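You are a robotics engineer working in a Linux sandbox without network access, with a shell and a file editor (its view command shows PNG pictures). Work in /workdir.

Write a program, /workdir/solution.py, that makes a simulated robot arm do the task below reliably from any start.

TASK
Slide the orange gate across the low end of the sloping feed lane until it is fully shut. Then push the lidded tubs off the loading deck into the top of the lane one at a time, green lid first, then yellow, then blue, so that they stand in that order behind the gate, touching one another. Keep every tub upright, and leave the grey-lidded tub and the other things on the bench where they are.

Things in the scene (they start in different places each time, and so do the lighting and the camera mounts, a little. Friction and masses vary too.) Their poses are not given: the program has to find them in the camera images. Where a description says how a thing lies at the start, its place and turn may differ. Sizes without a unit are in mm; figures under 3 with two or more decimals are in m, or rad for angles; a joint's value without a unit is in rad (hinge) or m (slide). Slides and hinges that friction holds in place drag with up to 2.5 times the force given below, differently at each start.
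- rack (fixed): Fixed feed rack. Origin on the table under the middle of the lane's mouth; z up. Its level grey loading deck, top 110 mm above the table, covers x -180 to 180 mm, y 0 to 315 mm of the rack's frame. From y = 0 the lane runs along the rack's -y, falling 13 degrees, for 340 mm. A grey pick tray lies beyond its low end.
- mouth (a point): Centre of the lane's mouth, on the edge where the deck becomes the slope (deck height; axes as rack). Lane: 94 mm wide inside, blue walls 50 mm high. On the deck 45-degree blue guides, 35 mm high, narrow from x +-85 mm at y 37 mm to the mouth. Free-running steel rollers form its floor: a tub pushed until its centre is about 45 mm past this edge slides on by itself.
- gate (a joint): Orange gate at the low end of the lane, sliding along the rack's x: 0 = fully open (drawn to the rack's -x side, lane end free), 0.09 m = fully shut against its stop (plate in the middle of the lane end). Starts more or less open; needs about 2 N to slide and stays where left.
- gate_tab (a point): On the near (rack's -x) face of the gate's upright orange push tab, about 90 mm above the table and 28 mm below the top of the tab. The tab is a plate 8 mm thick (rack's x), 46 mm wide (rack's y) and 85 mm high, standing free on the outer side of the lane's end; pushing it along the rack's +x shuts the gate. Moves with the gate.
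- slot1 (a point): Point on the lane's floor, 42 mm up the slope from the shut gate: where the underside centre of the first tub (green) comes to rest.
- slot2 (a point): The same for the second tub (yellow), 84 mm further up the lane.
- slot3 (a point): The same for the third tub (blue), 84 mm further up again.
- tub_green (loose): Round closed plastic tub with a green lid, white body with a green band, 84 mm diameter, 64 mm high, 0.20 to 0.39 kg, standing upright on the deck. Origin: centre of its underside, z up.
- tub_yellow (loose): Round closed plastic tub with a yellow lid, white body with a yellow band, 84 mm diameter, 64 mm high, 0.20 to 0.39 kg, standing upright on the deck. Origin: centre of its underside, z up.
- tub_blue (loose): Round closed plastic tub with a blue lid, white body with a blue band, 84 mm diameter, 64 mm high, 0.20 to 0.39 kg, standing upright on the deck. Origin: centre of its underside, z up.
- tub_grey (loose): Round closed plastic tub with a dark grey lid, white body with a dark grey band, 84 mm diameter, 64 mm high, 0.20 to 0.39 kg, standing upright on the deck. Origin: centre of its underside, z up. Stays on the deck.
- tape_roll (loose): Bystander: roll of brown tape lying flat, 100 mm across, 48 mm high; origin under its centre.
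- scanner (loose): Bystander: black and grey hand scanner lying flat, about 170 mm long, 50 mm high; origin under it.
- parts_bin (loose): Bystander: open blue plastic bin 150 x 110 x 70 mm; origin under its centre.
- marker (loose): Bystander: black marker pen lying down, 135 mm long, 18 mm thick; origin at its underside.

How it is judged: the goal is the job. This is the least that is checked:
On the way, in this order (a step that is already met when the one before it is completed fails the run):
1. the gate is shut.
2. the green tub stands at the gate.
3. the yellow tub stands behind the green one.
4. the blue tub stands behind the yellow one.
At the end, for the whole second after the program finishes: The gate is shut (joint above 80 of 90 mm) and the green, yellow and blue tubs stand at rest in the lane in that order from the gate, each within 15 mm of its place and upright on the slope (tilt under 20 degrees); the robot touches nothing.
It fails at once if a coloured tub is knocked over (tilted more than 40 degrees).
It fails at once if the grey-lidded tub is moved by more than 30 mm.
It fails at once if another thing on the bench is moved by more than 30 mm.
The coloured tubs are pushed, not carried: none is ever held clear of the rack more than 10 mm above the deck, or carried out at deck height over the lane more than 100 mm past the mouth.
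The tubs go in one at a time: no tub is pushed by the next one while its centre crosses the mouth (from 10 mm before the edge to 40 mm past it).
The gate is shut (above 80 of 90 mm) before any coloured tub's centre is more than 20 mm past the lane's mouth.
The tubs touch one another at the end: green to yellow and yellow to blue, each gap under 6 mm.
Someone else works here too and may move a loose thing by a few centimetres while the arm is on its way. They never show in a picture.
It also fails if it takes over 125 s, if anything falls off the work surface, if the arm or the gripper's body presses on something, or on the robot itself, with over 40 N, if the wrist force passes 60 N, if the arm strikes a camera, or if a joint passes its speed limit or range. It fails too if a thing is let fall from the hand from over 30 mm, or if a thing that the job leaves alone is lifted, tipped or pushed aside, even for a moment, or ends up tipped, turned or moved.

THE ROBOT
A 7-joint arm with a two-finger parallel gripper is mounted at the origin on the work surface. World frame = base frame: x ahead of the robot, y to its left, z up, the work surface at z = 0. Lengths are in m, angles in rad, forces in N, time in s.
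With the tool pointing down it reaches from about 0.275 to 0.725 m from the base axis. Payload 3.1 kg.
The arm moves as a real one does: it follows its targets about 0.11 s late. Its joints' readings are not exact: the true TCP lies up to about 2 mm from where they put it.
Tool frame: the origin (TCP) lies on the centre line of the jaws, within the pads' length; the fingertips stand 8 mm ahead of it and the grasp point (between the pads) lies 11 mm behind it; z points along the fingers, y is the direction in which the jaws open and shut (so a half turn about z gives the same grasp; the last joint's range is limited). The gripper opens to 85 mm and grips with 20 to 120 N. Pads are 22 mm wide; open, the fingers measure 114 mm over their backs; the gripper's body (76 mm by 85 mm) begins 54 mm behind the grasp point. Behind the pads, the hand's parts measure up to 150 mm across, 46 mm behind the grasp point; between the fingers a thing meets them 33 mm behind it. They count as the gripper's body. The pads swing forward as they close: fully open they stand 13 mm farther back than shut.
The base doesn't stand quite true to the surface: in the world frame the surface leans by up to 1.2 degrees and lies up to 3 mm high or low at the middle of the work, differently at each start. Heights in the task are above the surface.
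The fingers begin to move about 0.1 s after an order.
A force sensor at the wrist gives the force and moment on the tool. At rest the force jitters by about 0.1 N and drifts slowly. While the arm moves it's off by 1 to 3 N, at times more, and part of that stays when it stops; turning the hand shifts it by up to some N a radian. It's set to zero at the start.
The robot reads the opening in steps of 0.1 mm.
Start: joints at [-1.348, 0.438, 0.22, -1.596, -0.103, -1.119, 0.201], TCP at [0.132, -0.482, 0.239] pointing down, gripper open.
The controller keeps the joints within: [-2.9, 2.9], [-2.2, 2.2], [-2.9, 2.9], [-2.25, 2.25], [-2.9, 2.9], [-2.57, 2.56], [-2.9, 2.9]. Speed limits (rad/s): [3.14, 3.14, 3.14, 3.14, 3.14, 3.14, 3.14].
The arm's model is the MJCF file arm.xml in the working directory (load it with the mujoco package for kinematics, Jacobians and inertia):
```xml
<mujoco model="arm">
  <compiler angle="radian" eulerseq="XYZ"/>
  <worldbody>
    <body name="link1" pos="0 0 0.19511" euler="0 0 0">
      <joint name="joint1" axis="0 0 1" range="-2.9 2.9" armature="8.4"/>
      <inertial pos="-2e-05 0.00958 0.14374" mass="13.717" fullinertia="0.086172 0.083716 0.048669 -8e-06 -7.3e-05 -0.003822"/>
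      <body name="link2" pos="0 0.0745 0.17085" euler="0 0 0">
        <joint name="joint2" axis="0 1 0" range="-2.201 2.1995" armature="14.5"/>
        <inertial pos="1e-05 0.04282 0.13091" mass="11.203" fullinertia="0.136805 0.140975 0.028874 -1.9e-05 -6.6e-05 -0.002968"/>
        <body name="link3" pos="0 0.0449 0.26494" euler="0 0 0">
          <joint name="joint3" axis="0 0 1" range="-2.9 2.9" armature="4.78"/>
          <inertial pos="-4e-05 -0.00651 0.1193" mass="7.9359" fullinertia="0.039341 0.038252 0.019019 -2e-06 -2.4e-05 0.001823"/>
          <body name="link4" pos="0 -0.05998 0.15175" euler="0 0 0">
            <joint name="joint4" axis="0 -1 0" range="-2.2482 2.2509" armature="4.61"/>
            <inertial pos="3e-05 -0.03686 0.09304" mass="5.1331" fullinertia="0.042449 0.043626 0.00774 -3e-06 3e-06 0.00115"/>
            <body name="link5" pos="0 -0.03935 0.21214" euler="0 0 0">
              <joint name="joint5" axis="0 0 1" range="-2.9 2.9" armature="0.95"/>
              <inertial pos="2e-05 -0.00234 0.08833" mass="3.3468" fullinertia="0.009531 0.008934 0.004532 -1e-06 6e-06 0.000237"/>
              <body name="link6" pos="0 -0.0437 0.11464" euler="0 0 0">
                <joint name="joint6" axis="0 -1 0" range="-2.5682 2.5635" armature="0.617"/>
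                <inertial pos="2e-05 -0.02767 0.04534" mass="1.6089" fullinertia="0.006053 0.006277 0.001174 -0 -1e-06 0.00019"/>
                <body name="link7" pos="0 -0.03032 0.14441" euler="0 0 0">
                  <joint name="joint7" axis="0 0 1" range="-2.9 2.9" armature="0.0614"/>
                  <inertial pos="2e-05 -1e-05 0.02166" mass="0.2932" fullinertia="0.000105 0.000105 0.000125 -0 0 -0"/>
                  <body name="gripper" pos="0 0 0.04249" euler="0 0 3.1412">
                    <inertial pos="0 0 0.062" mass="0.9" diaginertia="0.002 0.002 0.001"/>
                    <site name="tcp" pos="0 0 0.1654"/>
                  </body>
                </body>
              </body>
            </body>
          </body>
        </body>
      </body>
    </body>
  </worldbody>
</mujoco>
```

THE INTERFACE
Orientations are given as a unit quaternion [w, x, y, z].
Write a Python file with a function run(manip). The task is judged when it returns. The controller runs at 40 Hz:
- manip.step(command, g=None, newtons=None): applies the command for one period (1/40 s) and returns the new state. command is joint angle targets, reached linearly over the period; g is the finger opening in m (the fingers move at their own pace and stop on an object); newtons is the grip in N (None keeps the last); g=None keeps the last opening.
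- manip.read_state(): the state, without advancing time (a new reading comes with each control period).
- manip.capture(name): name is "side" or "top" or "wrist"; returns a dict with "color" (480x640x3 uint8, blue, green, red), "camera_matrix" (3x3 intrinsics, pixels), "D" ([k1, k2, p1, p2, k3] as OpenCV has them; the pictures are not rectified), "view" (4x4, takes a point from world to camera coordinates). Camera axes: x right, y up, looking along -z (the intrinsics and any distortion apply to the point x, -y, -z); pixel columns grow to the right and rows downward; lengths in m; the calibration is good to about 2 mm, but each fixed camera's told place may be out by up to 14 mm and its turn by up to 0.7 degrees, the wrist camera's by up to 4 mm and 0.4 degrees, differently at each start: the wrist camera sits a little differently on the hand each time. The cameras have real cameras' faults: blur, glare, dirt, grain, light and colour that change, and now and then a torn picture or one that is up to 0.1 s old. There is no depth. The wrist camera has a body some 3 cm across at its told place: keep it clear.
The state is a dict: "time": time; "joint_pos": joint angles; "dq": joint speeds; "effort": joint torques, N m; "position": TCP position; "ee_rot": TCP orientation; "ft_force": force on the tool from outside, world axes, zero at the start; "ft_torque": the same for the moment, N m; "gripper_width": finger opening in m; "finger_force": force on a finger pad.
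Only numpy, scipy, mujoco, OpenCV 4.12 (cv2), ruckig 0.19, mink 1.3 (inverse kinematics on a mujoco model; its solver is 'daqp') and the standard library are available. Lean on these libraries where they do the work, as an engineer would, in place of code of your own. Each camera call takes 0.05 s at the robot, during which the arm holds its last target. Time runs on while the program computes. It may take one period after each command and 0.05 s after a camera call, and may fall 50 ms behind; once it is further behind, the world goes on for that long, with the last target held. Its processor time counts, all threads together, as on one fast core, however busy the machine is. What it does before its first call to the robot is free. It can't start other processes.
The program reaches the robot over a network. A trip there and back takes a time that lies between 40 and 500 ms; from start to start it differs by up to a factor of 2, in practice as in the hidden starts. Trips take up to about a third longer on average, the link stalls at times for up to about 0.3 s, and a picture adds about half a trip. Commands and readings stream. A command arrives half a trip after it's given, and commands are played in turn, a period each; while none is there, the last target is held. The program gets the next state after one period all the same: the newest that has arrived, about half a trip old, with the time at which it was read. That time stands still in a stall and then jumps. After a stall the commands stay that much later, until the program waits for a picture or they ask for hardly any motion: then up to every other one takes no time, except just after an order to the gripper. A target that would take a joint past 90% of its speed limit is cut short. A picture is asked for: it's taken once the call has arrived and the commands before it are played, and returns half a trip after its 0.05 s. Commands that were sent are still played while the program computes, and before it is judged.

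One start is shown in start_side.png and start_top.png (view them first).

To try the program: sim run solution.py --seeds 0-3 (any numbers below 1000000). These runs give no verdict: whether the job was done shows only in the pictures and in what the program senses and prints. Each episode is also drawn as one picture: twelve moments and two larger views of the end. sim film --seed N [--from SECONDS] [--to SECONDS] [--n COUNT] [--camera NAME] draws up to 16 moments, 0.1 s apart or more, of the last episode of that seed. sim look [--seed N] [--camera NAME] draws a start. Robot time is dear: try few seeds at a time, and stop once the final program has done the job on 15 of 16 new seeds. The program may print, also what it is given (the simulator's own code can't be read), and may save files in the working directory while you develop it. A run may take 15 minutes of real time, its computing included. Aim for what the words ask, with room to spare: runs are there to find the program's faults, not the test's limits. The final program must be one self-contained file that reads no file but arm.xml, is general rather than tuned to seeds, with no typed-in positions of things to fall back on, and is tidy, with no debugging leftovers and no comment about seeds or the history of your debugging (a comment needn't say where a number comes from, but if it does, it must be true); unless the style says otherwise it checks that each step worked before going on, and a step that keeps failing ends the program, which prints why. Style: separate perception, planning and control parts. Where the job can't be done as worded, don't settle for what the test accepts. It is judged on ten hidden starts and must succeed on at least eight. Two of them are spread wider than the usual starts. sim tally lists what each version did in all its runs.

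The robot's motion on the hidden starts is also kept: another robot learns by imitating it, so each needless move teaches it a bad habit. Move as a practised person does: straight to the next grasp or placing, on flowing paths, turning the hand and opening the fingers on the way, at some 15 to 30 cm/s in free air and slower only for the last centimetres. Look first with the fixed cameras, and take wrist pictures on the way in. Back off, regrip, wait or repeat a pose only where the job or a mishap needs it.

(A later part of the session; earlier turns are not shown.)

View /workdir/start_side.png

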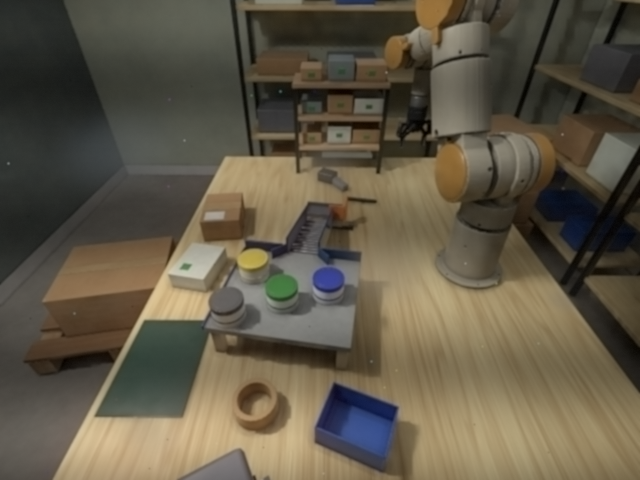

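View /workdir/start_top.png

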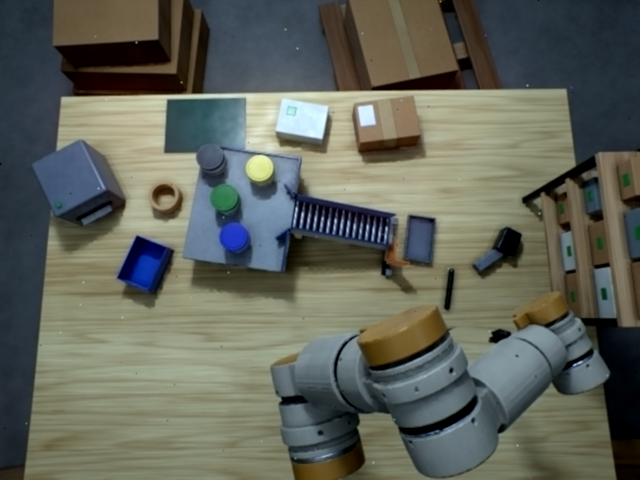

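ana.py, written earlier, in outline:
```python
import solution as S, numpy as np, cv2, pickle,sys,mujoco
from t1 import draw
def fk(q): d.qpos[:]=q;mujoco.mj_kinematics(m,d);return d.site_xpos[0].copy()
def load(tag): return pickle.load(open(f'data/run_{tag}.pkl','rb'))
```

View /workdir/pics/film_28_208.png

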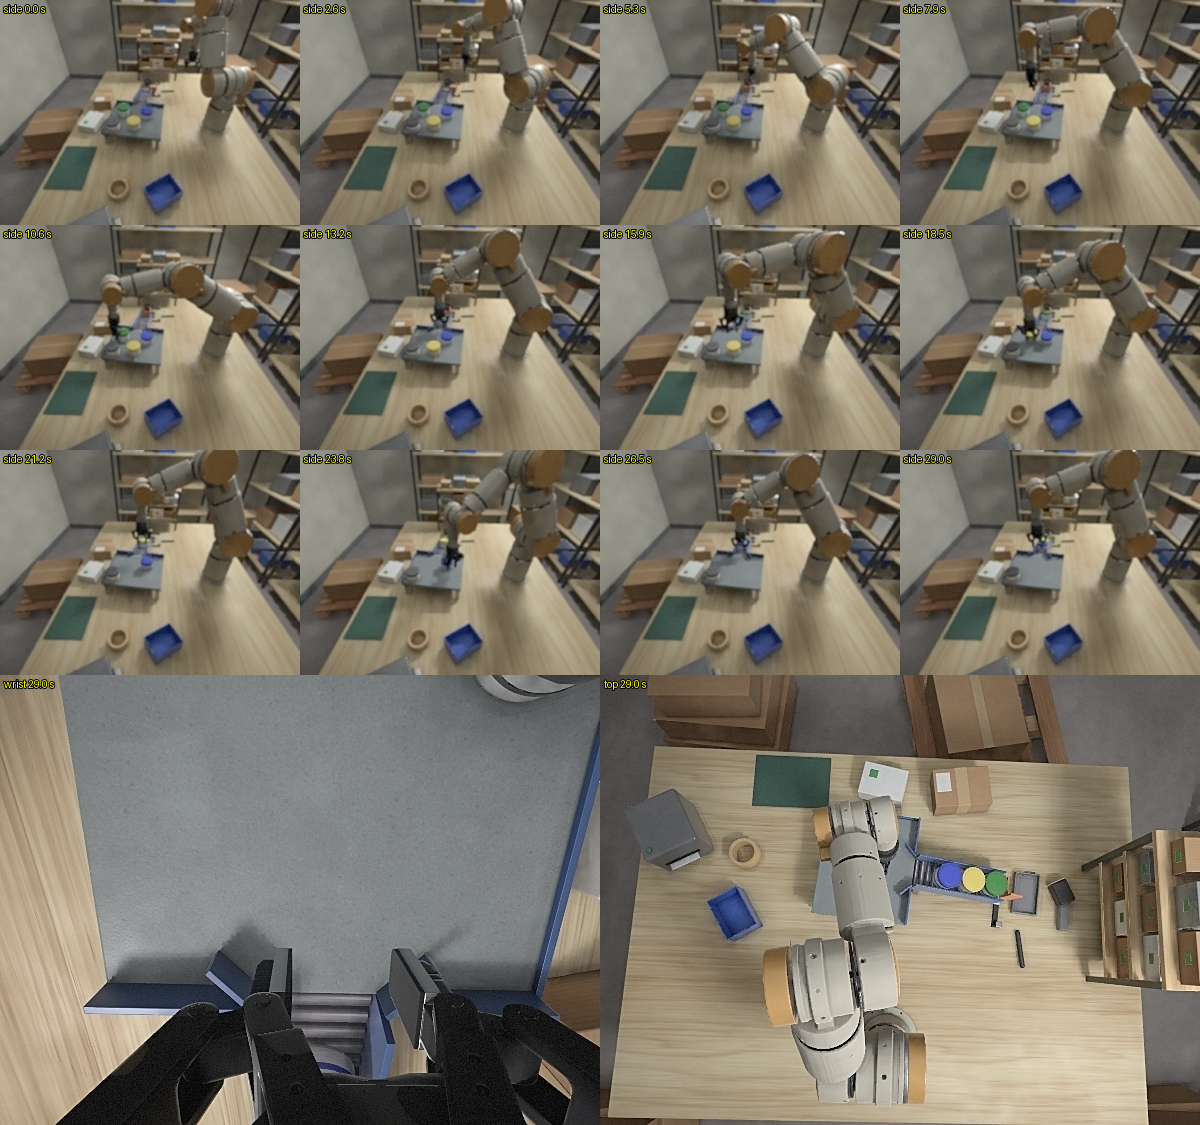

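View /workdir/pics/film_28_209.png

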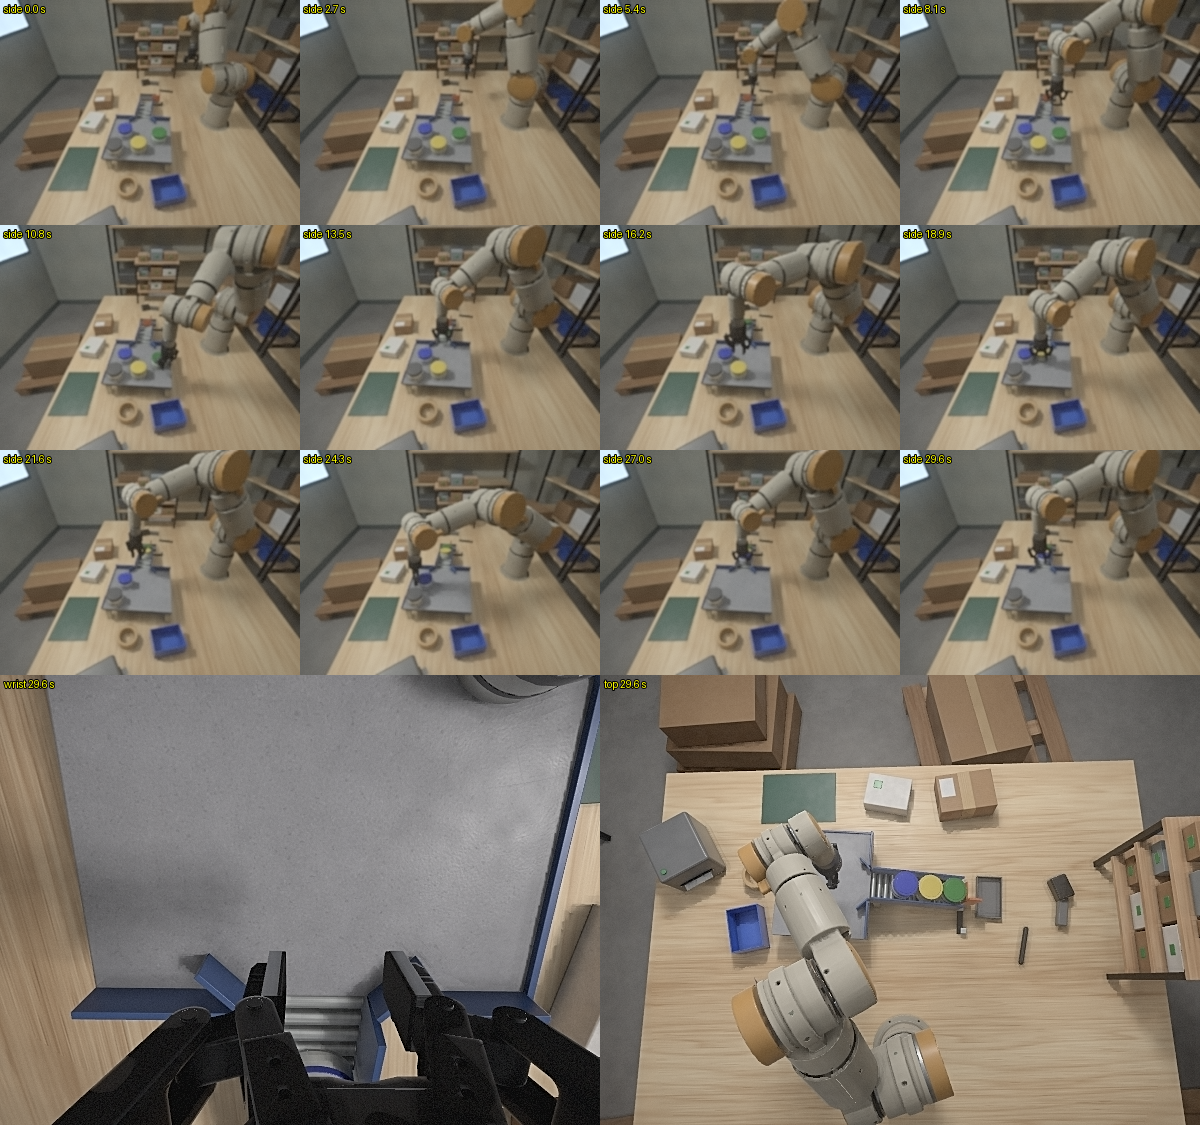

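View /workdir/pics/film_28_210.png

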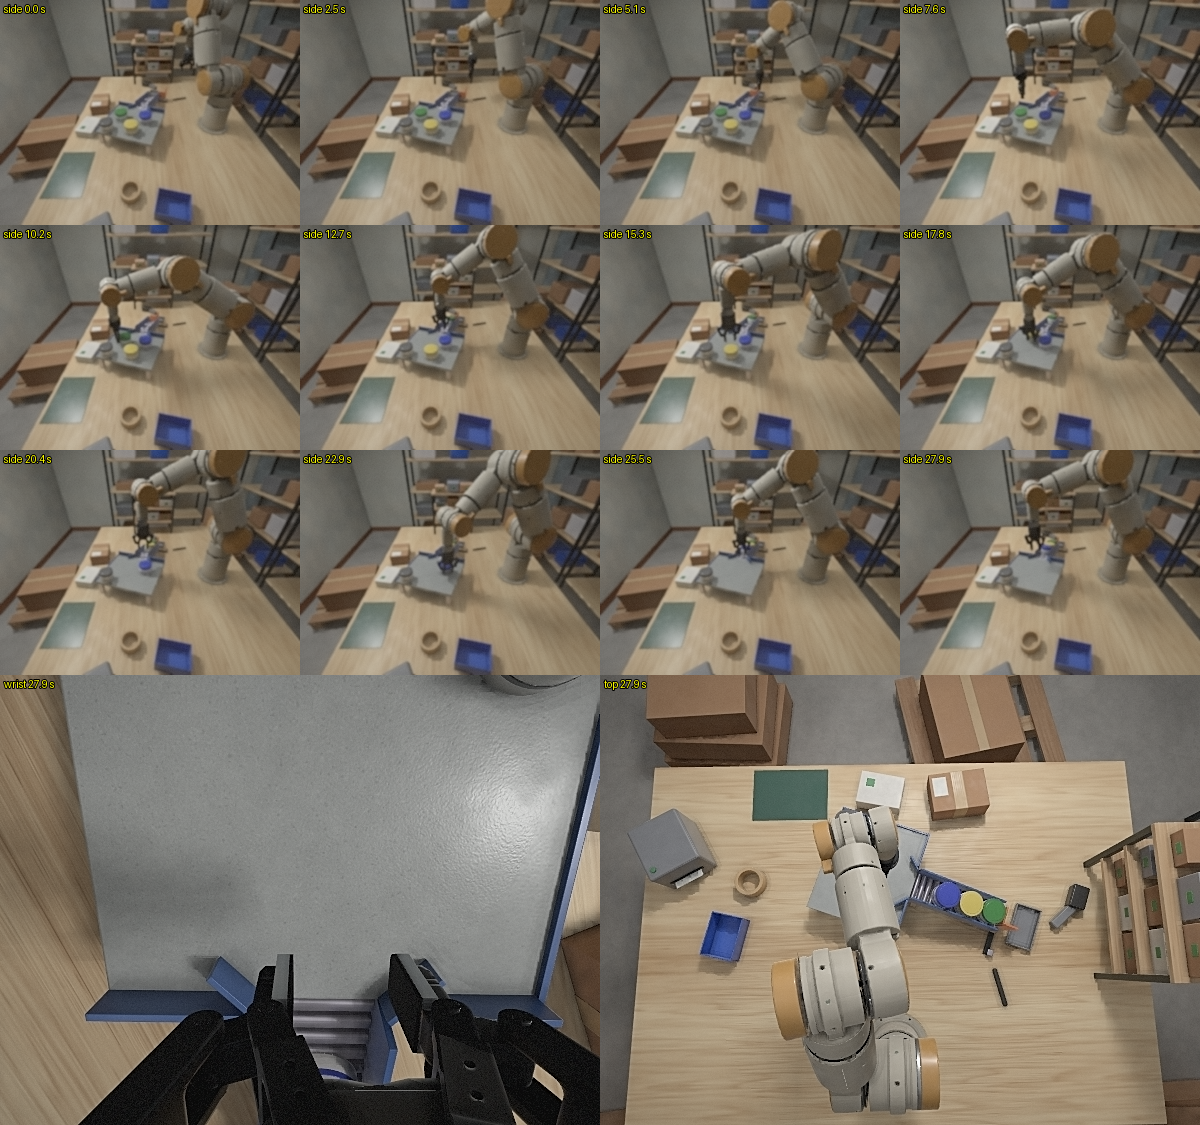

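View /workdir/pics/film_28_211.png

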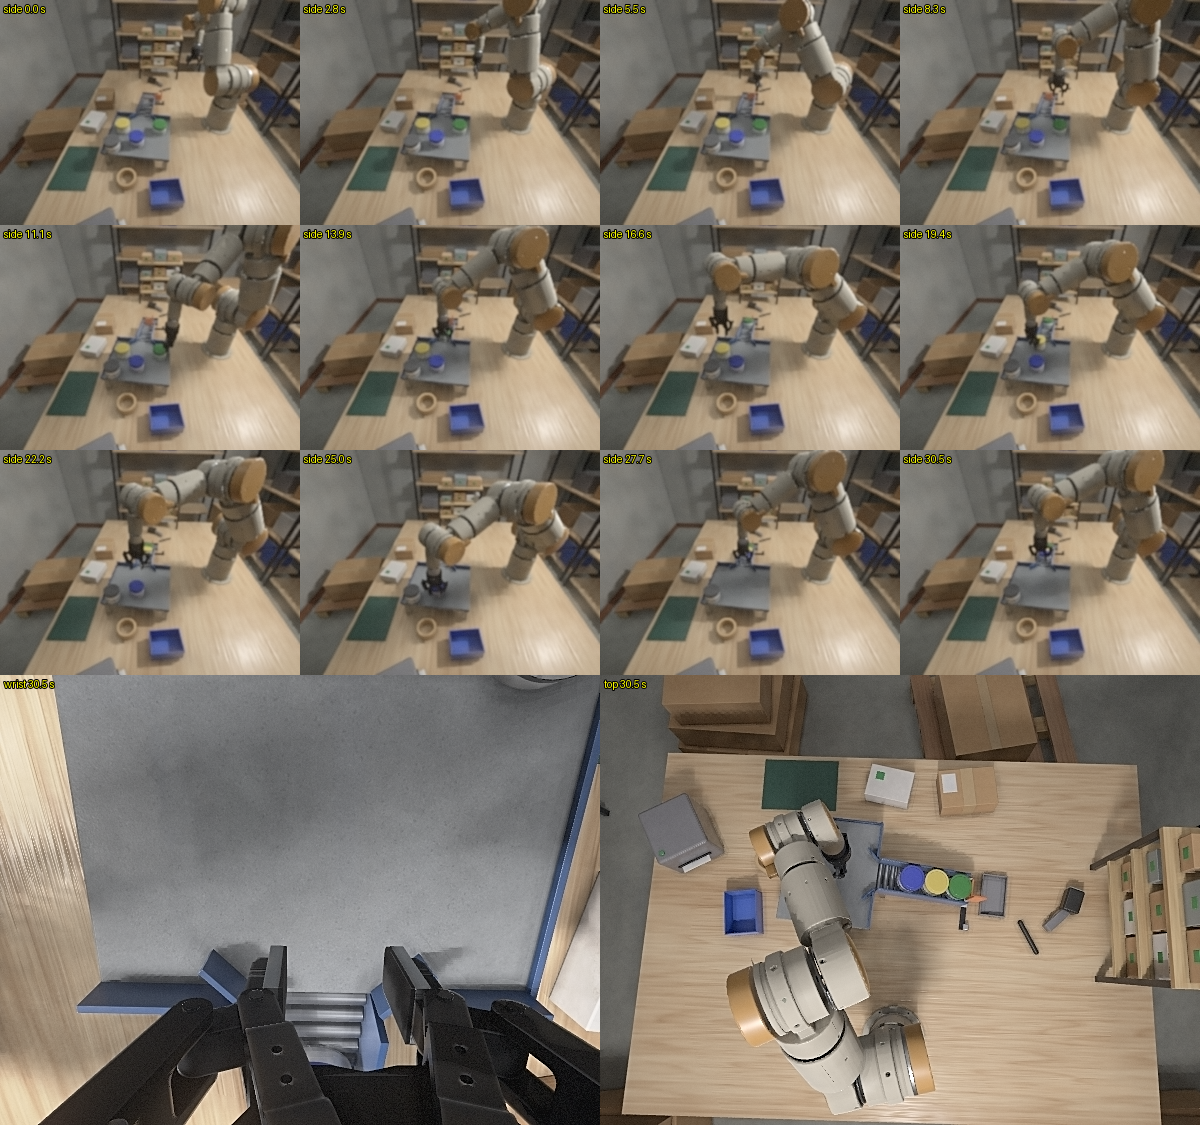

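```bash
cd /workdir && sim run solution.py --seeds 212-215; sim tally
```

```text
seed 212: ran (28.31 s, 0.23 s of it while the program computed)
  peaks (forces smoothed over 0.04 s; joint_speed as a share of its limit): {'wrist_N': 24.52, 'joint_speed': 0.62}
  printed:
    The gate is against its stop.
    Pushing the green tub into the lane.
    Pushing the yellow tub into the lane.
    Pushing the blue tub into the lane.
    Done: the gate is shut and the green, yellow and blue tubs stand behind it.
seed 213: ran (28.37 s, 0.27 s of it while the program computed)
  peaks (forces smoothed over 0.04 s; joint_speed as a share of its limit): {'wrist_N': 23.38, 'joint_speed': 0.49}
  printed:
    The gate is against its stop.
    Pushing the green tub into the lane.
    Pushing the yellow tub into the lane.
    Pushing the blue tub into the lane.
    Done: the gate is shut and the green, yellow and blue tubs stand behind it.
seed 214: ran (24.38 s, 0.23 s of it while the program computed)
  peaks (forces smoothed over 0.04 s; joint_speed as a share of its limit): {'wrist_N': 17.32, 'joint_speed': 0.65}
  printed:
    The gate is against its stop.
    The green tub is not where it should be; looking for it.
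    Pushing the green tub into the lane.
    The green tub is not where it should be; looking for it.
    Stopped: the green tub is neither in its slot nor to be found on the deck.
seed 215: ran (29.36 s, 0.28 s of it while the program computed)
  peaks (forces smoothed over 0.04 s; joint_speed as a share of its limit): {'wrist_N': 15.44, 'joint_speed': 0.44}
  printed:
    The gate is against its stop.
    Pushing the green tub into the lane.
    Pushing the yellow tub into the lane.
    Pushing the blue tub into the lane.
    Done: the gate is shut and the green, yellow and blue tubs stand behind it.
seed 212 drawn, picture: /workdir/pics/film_32_212.png
seed 213 drawn, picture: /workdir/pics/film_32_213.png
seed 214 drawn, picture: /workdir/pics/film_32_214.png
seed 215 drawn, picture: /workdir/pics/film_32_215.png
4 run
version 1, cap.py: 2 runs, on seeds 0-1; peak wrist force 0 N, highest fall 0 mm, largest shift of a thing to be left alone 0 mm
version 2, survey.py: 1 runs, on seeds 0; peak wrist force 2 N, highest fall 0 mm, largest shift of a thing to be left alone 0 mm
version 3, dev.py: 1 runs, on seeds 0; peak wrist force 27 N, highest fall 0 mm, largest shift of a thing to be left alone 0 mm
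version 4, dev.py: 4 runs, on seeds 5,17-18,53; peak wrist force 35 N, highest fall 0 mm, largest shift of a thing to be left alone 0 mm
version 5, dev.py: 6 runs, on seeds 21,25,43,59,72,77; peak wrist force 27 N, highest fall 1 mm, largest shift of a thing to be left alone 0 mm
version 6, mishap.py: 1 runs, on seeds 3; peak wrist force 22 N, highest fall 0 mm, largest shift of a thing to be left alone 0 mm
version 7, mishap.py: 1 runs, on seeds 4; peak wrist force 16 N, highest fall 0 mm, largest shift of a thing to be left alone 0 mm
version 8, solution.py as it stands: 16 runs, on seeds 200-215; peak wrist force 28 N, highest fall 1 mm, largest shift of a thing to be left alone 0 mm
```

View /workdir/pics/film_32_214.png

View /workdir/pics/film_32_212.png

View /workdir/pics/film_32_213.png

View /workdir/pics/film_32_215.png

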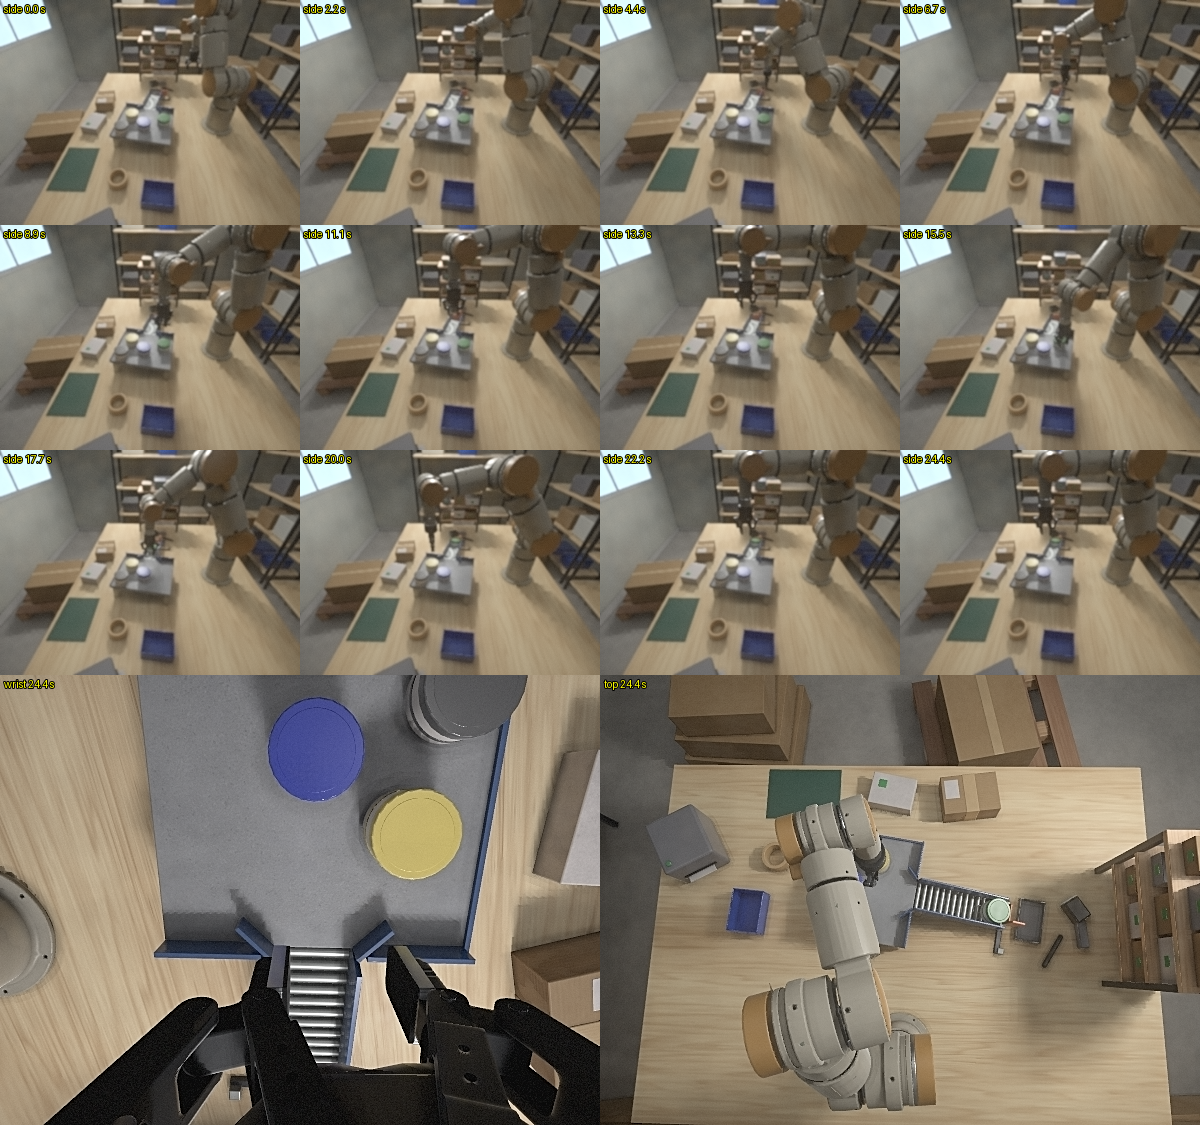

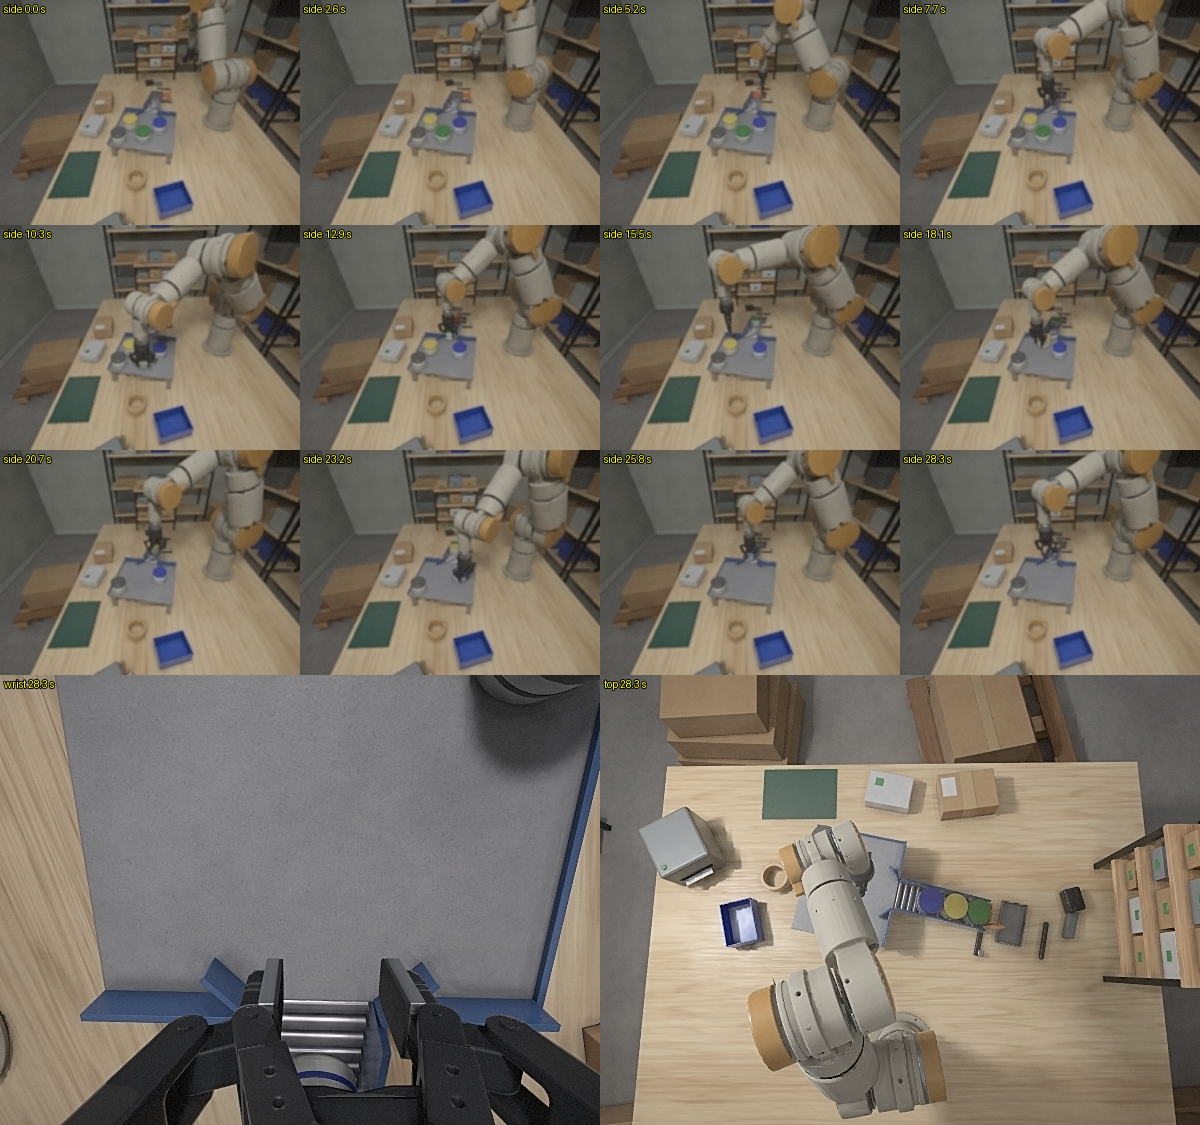

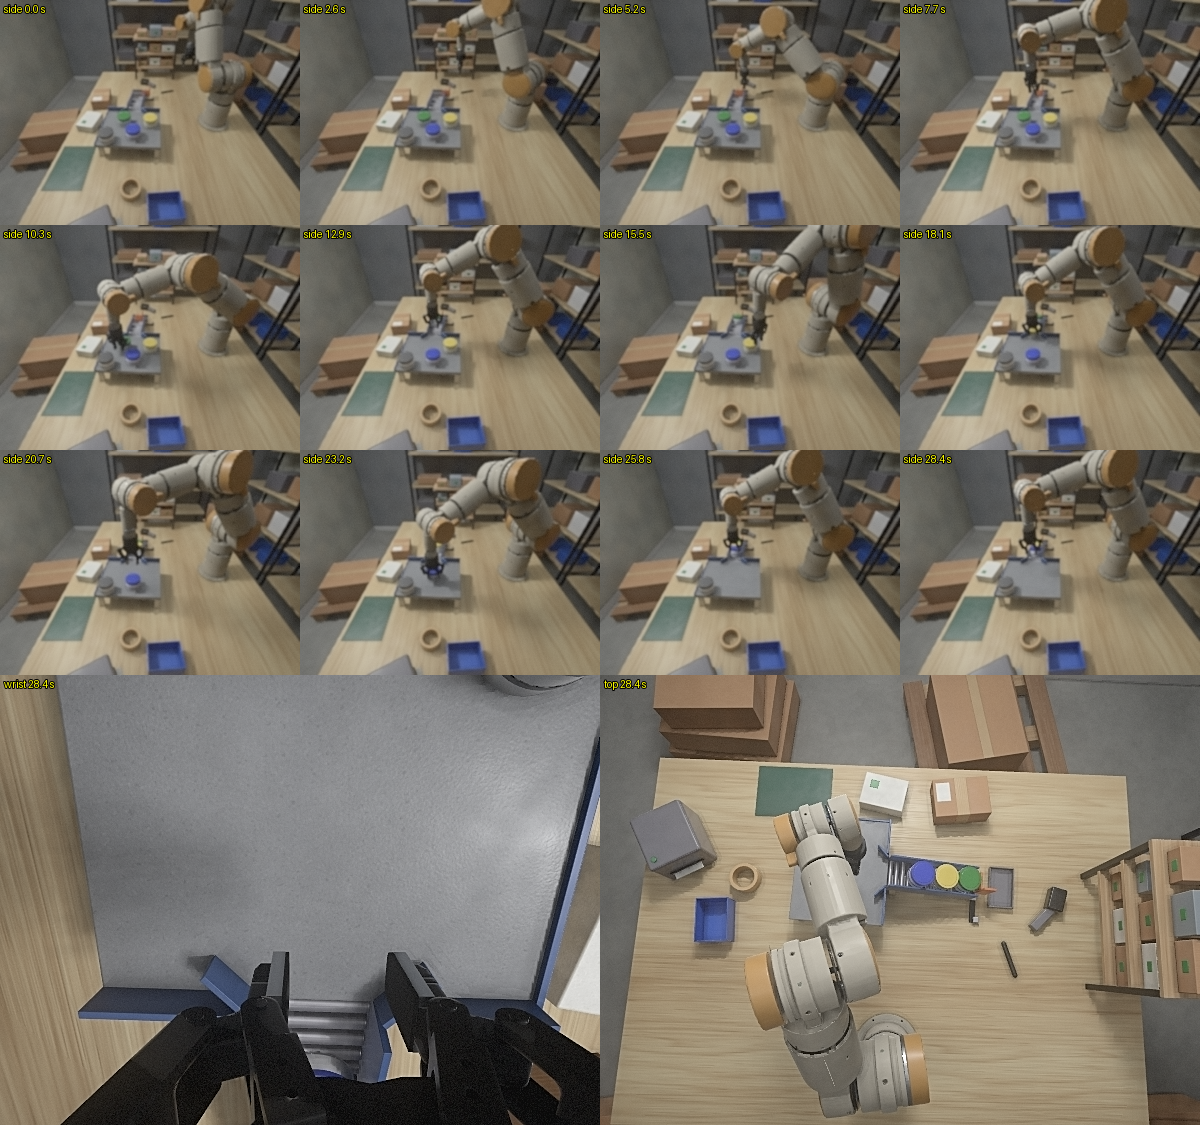

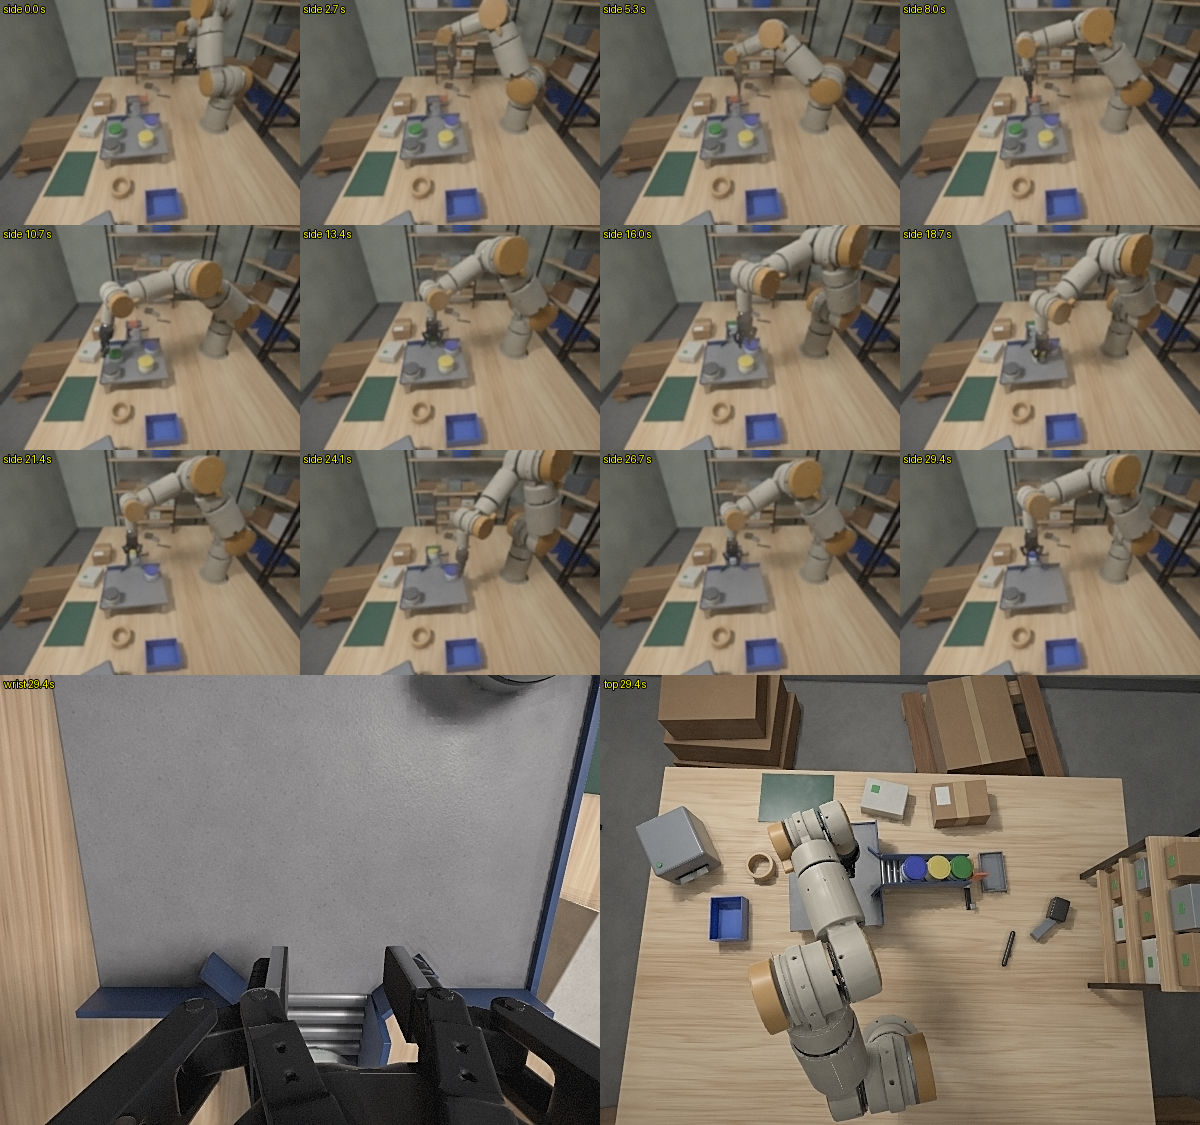

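```bash
cd /workdir && sim film --seed 214 --from 8.8 --to 14.5 --n 6 --camera wrist
```

```text
picture: /workdir/pics/part_1_214.png
```

View /workdir/pics/part_1_214.png

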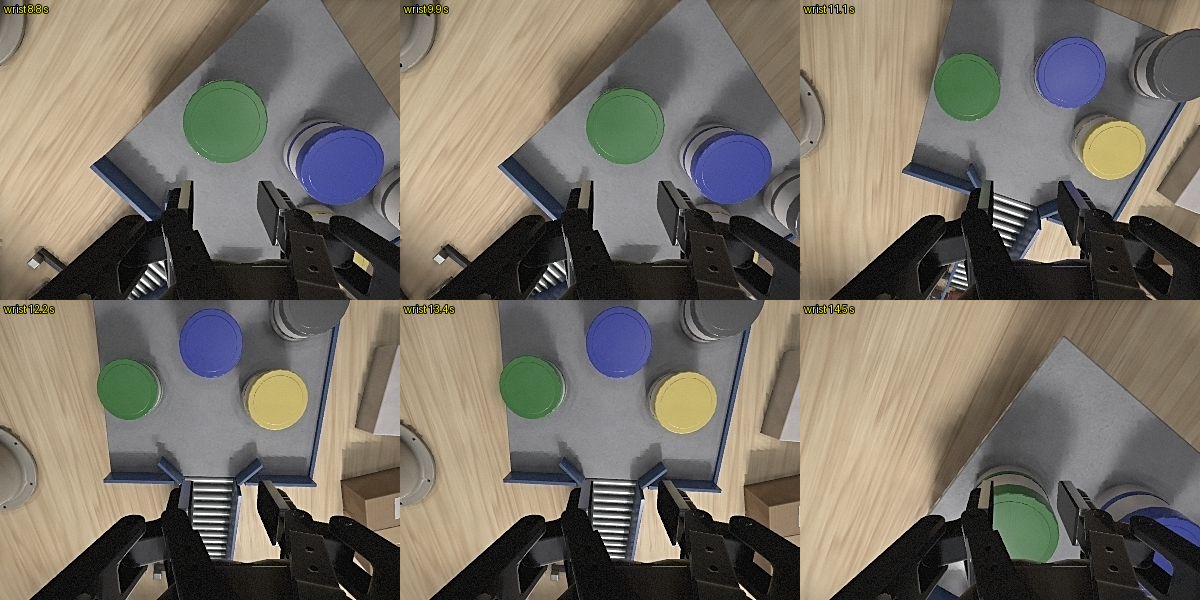

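```bash
cd /workdir && sim film --seed 214 --from 8.9 --to 8.9 --n 1 --camera wrist; sim film --seed 214 --from 24.3 --to 24.3 --n 1 --camera top;  sim film --seed 214 --from 3.0 --to 3.0 --n 1 --camera wrist; sim look --seed 214 --camera top; sim look --seed 214 --camera side; python -c "
import cv2,glob
for f in sorted(glob.glob('pics/*214*')): print(f,cv2.imread(f).shape)"; cat t1.py; cat t7.py; cat rep.py; ls data | head -30
```

```text
picture: /workdir/pics/part_2_214.png
picture: /workdir/pics/part_3_214.png
picture: /workdir/pics/part_4_214.png
picture: /workdir/pics/look_219.png
picture: /workdir/pics/look_220.png
pics/film_32_214.png (1125, 1200, 3)
pics/part_1_214.png (600, 1200, 3)
pics/part_2_214.png (450, 1200, 3)
pics/part_3_214.png (450, 1200, 3)
pics/part_4_214.png (450, 1200, 3)
import solution as S, numpy as np, cv2, pickle, glob, time, sys
np.set_printoptions(precision=3,suppress=True,linewidth=200)
ref=pickle.load(open('data/s0_902.pkl','rb'))['top'][0]
def draw(im,pic,est,tubs,f):
    im=cv2.resize(im,None,fx=f,fy=f,interpolation=cv2.INTER_CUBIC)
    P=lambda uv:tuple(np.round((uv+.5)*f-.5).astype(int))
    for p in S.RACK_OUTLINE.silhouette(pic,est.seen_in(pic),est.gate,list(tubs.values()))[1]: cv2.circle(im,P(p),1,(0,0,255),-1)
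    for c in tubs.values():
        for p in pic.project(est.seen_in(pic),S.at_height(c+S.unit(np.linspace(0,6.28,40))*.042,.064)): cv2.circle(im,P(p),1,(255,0,255),-1)
    return im
if __name__=='__main__':
  ims=[];lay={}
  for fn in sorted(glob.glob('looks/top_*.png'),key=lambda s:int(s[10:-4])):
    shot=dict(ref,color=cv2.imread(fn));t=time.process_time();pic=S.Picture(shot);r=S.search_rack(pic);t1=time.process_time()
    est,sh=S.fit_rack(pic,r);t2=time.process_time();tubs={};inf=[]
    for n in S.ORDER+('grey',):
        c=S.find_lid(pic,est.frame,n,(-.16,.03),(.16,.305),tubs.values());i=getattr(S.find_lid,'info',(0,0,0,0));inf.append('%.2f/%d/%.1f'%(i[0],i[1],i[3]*1e3)+('' if c is not None else 'XXX'))
        if c is not None:tubs[n]=c
    print(fn[10:-4],est.mean,(est.mean-r.mean)[[0,1,5]],round(sh,2),*inf,np.array([t1-t,t2-t1,time.process_time()-t2]))
    ims.append(draw(shot['color'],pic,est,tubs,2)[240:640,280:920]);lay[int(fn[10:-4])]=(est.mean,tubs)
  pickle.dump(lay,open('data/layouts.pkl','wb'))
  for k in range(0,len(ims)//12):
    cv2.imwrite(f'pics/t{k}.png',np.vstack([np.hstack(ims[i:i+3]) for i in range(12*k,12*k+12,3)]))
import solution as S, numpy as np, cv2, sys, io, contextlib
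import rep
orig=S.find_lid
def f(pic,frame,name,low,high,*a,**k):
    c=orig(pic,frame,name,low,high,*a,**k)
    if name=='grey' and pic.usable.mean()<.9:
        v,g=f.votes;out.append('   %s coarse %s votes %.2f on %d of %d -> %s'%(tag,(g[np.unravel_index(v.argmax(),v.shape)]*1e3).round(),*f.info[:3],None if c is None else (c*1e3).round()))
    return c
S.find_lid=f
for tag in sys.argv[1:]:
    out=[]
    with contextlib.redirect_stdout(io.StringIO()):rep.replay(tag)
    print('\n'.join(out))
import solution as S, numpy as np, cv2, pickle,sys
from t1 import draw
from ana import load
np.set_printoptions(precision=1,suppress=True,linewidth=220)
def replay(tag,verbose=True):
    steps,shots=load(tag);ims=[]
    class M:
        def capture(s,n): return s.c if n!='side' else shots[1][1]
    m=M();sc=S.Scene(m);m.c=shots[0][1];sc.survey();print(tag,sc.overhead.mean*1e3,{k[:4]:v*1e3 for k,v in sc.tubs.items()})
    for n,c,st,i in shots[2:]:
        m.c=c
        if n=='top':
            pic=S.Picture(c);o=[]
            for name in S.ORDER:
                p=S.find_lid(pic,sc.overhead.frame@S.SLOPE,name,(-.02,S.SLOTS[name]-.03),(.02,S.SLOTS[name]+.03))
                if p is not None: sc.tubs.pop(name,None);o.append((name[0],(p-[0,S.SLOTS[name]])*1e3,'%.2f/%d'%S.find_lid.info[:2]))
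            sc.track_from_above(pic,[k for k in S.ORDER if k in sc.tubs]);print('  top',o,{k[:4]:v*1e3 for k,v in sc.tubs.items()});continue
        gate=st['gripper_width']<.01;pic=S.Picture(c,S.find_tips(c) if gate else sc.tips_shift);sh=S.fit_rack(pic,sc.rack.loosened(sc.DRIFT),sc.tubs.values())[1]
        sc.look_at_gate() if st['gripper_width']<.01 else sc.look_at_deck()
        print('  wrist',*((sc.tips_shift,round(S.find_tips.info,2)) if gate else ()),round(sh,2),sc.rack.mean*1e3,{k[:4]:(sc.tubs[k]*1e3) for k in sc.seen})
        ims.append(draw(c['color'],sc.last if hasattr(sc,'last') else pic,sc.rack,sc.tubs,1.5))
    return ims
if __name__=='__main__':
    ims=sum([replay(t) for t in sys.argv[1:]],[])[:6]
    while len(ims)%2:ims.append(0*ims[0])
    cv2.imwrite('pics/a.png',np.vstack([np.hstack(ims[i:i+2]) for i in range(0,len(ims),2)]))
layouts.pkl
run_019144.pkl
run_023230.pkl
run_103691.pkl
run_144155.pkl
run_173840.pkl
run_499073.pkl
run_507434.pkl
run_574939.pkl
run_604663.pkl
run_779216.pkl
run_811219.pkl
run_956144.pkl
run_973179.pkl
s0_902.pkl
s1_901.pkl
survey0.pkl
```

```bash
cd /workdir && cat > t8.py <<'E'
import solution_dbg as S, numpy as np, cv2, pickle, glob
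from ana import load
from scipy.spatial.transform import Rotation
np.set_printoptions(precision=3,suppress=True,linewidth=200)
ref=pickle.load(open('data/s0_902.pkl','rb'))
steps,shots=load('499073')
for n,c,st,i in shots[:5]: print(n,np.diag(c['camera_matrix'])[:2],c['D'])
top=dict(ref['top'][0],color=cv2.imread('pics/look_219.png'));side=dict(ref['side'][0],color=cv2.imread('pics/look_220.png'))
print(top['color'].shape)
class M:
    def capture(s,n): return top if n=='top' else side
sc=S.Scene(M());sc.survey();print(sc.overhead.mean,sc.tubs)
big=lambda f:cv2.resize(cv2.imread(f)[:,:600],(640,480),interpolation=cv2.INTER_CUBIC)
pic=S.Picture(dict(top,color=big('pics/part_3_214.png')))
slot=np.array([0,S.SLOTS['green']])
print('lane',S.find_lid(pic,sc.overhead.frame@S.SLOPE,'green',slot-(.02,.03),slot+(.02,.03)),slot,S.find_lid.info)
# wrist, nominal geometry
pl=S.Planner(sc.rack);push=pl.next_push(sc.tubs);pose=pl.to_look(push)[0][0];print(pose,push.name)
w=[s for s in shots if s[0]=='wrist'][1];st=w[2]
T=np.eye(4);T[:3,:3]=Rotation.from_quat(st['ee_rot'],scalar_first=True).as_matrix();T[:3,3]=st['position'];mount=w[1]['view']@T
T2=np.eye(4);T2[:3,:3]=Rotation.from_euler('xz',(np.pi,pose[3])).as_matrix();T2[:3,3]=pose[:3]
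shot=dict(w[1],view=mount@np.linalg.inv(T2),color=big('pics/part_2_214.png'))
pic=S.Picture(shot,np.zeros(2))
print('prior',S.find_lid(pic,sc.rack.frame,'green',sc.tubs['green']-.065,sc.tubs['green']+.065),S.find_lid.info)
est,sh=S.fit_rack(pic,sc.rack.loosened(sc.DRIFT),sc.tubs.values());print(est.mean,sh)
print('fit',S.find_lid(pic,est.seen_in(pic),'green',sc.tubs['green']-.065,sc.tubs['green']+.065),S.find_lid.info)
for dz in (-.02,-.015,-.01,-.005,.005,.01,.015,.02):
    print(dz,S.find_lid(pic,est.seen_in(pic)@S.transform((0,0,dz)),'green',sc.tubs['green']-.065,sc.tubs['green']+.065),np.array(S.find_lid.info))
import t1
cv2.imwrite('pics/a.png',np.vstack([np.hstack([t1.draw(shot['color'],pic,est,sc.tubs,1),big('pics/part_4_214.png')]),np.hstack([t1.draw(top['color'],S.Picture(top),sc.overhead,sc.tubs,2)[240:720,280:920],cv2.resize(big('pics/part_3_214.png')[200:320,320:480],(640,480))])]))
E
OMP_NUM_THREADS=1 python t8.py
```

```text
top [439.52 439.52] [-0.05  0.06  0.    0.    0.  ]
side [349.693 349.48 ] [0. 0. 0. 0. 0.]
wrist [392.96 391.87] [-0.051  0.055 -0.001  0.    -0.018]
top [439.52 439.52] [-0.05  0.06  0.    0.    0.  ]
wrist [392.96 391.87] [-0.051  0.055 -0.001  0.    -0.018]
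(480, 640, 3)
[ 0.489 -0.043  0.11  -0.001 -0.003 -0.208  0.027  0.   ] {'green': array([-0.117,  0.151]), 'yellow': array([0.094, 0.141]), 'blue': array([-0.001,  0.211]), 'grey': array([0.128, 0.267])}
lane [ 0.006 -0.278] [ 0.    -0.278] (np.float32(0.36317724), np.int64(46), np.int64(72), np.float64(-0.0007770900334843245))
[0.412 0.121 0.27  2.2  ] green
prior [-0.125  0.175] (np.float32(0.82757455), np.int64(71), np.int64(72), np.float64(-0.0016628791275510018))
[ 0.492 -0.018  0.104 -0.002 -0.001 -0.209  0.027  0.001] 0.9719626168224299
fit [-0.121  0.151] (np.float32(0.85614955), np.int64(71), np.int64(72), np.float64(-0.0006932626571065257))
-0.02 [-0.117  0.15 ] [ 0.659 72.    72.     0.002]
-0.015 [-0.118  0.15 ] [ 0.736 72.    72.     0.002]
-0.01 [-0.119  0.15 ] [ 0.812 72.    72.     0.001]
-0.005 [-0.12   0.151] [ 0.839 71.    72.     0.   ]
0.005 [-0.122  0.151] [ 0.833 72.    72.    -0.001]
0.01 [-0.123  0.151] [ 0.781 72.    72.    -0.002]
0.015 [-0.125  0.151] [ 0.703 61.    72.    -0.003]
0.02 None [ 0.593  1.    72.    -0.   ]
```

View /workdir/pics/a.png

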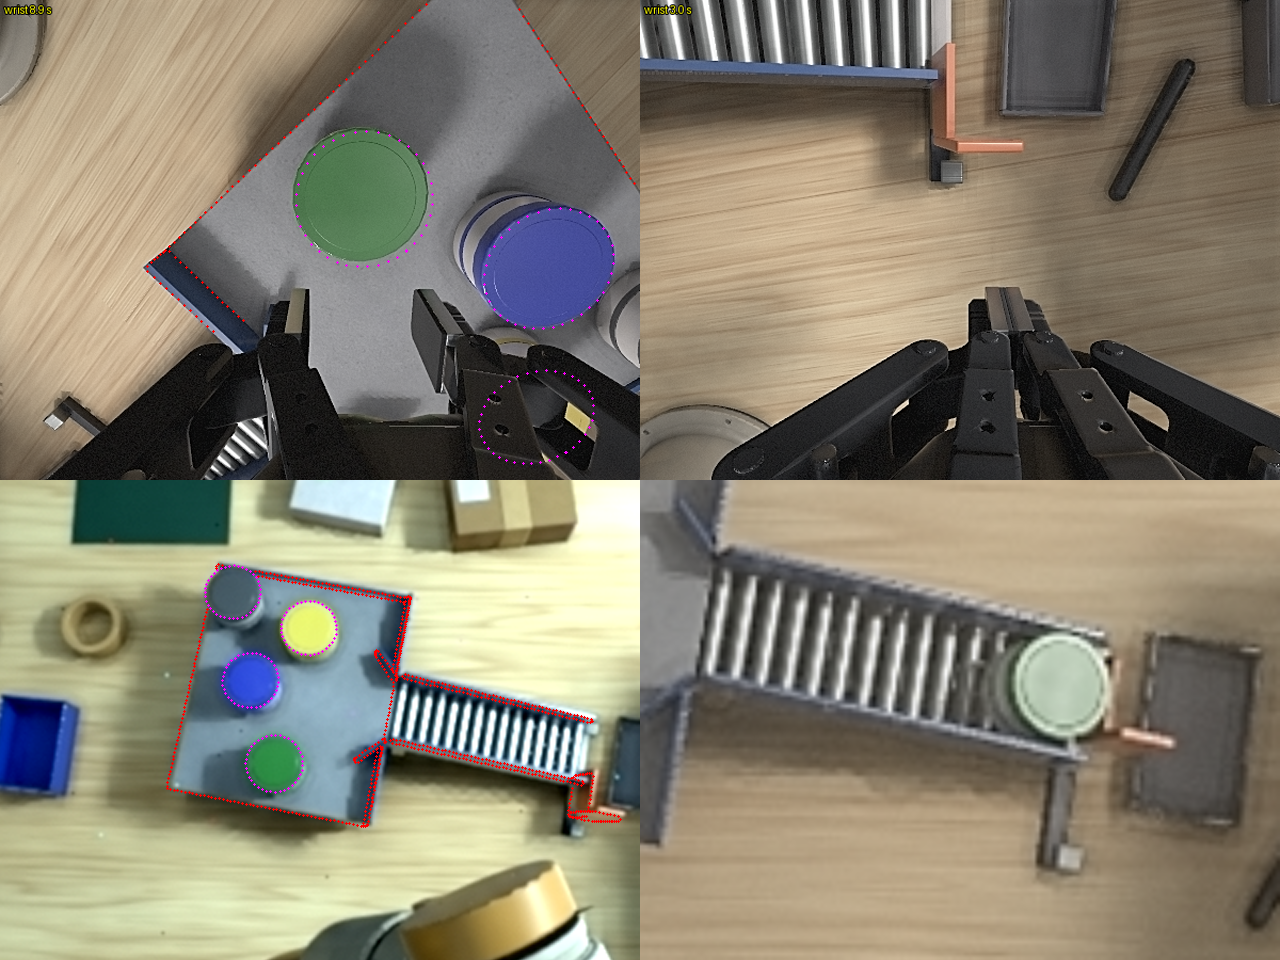

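```bash
cd /workdir && sim tally | tail -1; grep -n -i -E "seed|debug|pickle|open\(" solution.py; wc -l solution.py
```

```text
version 8, solution.py as it stands: 16 runs, on seeds 200-215; peak wrist force 28 N, highest fall 1 mm, largest shift of a thing to be left alone 0 mm
929 solution.py
```

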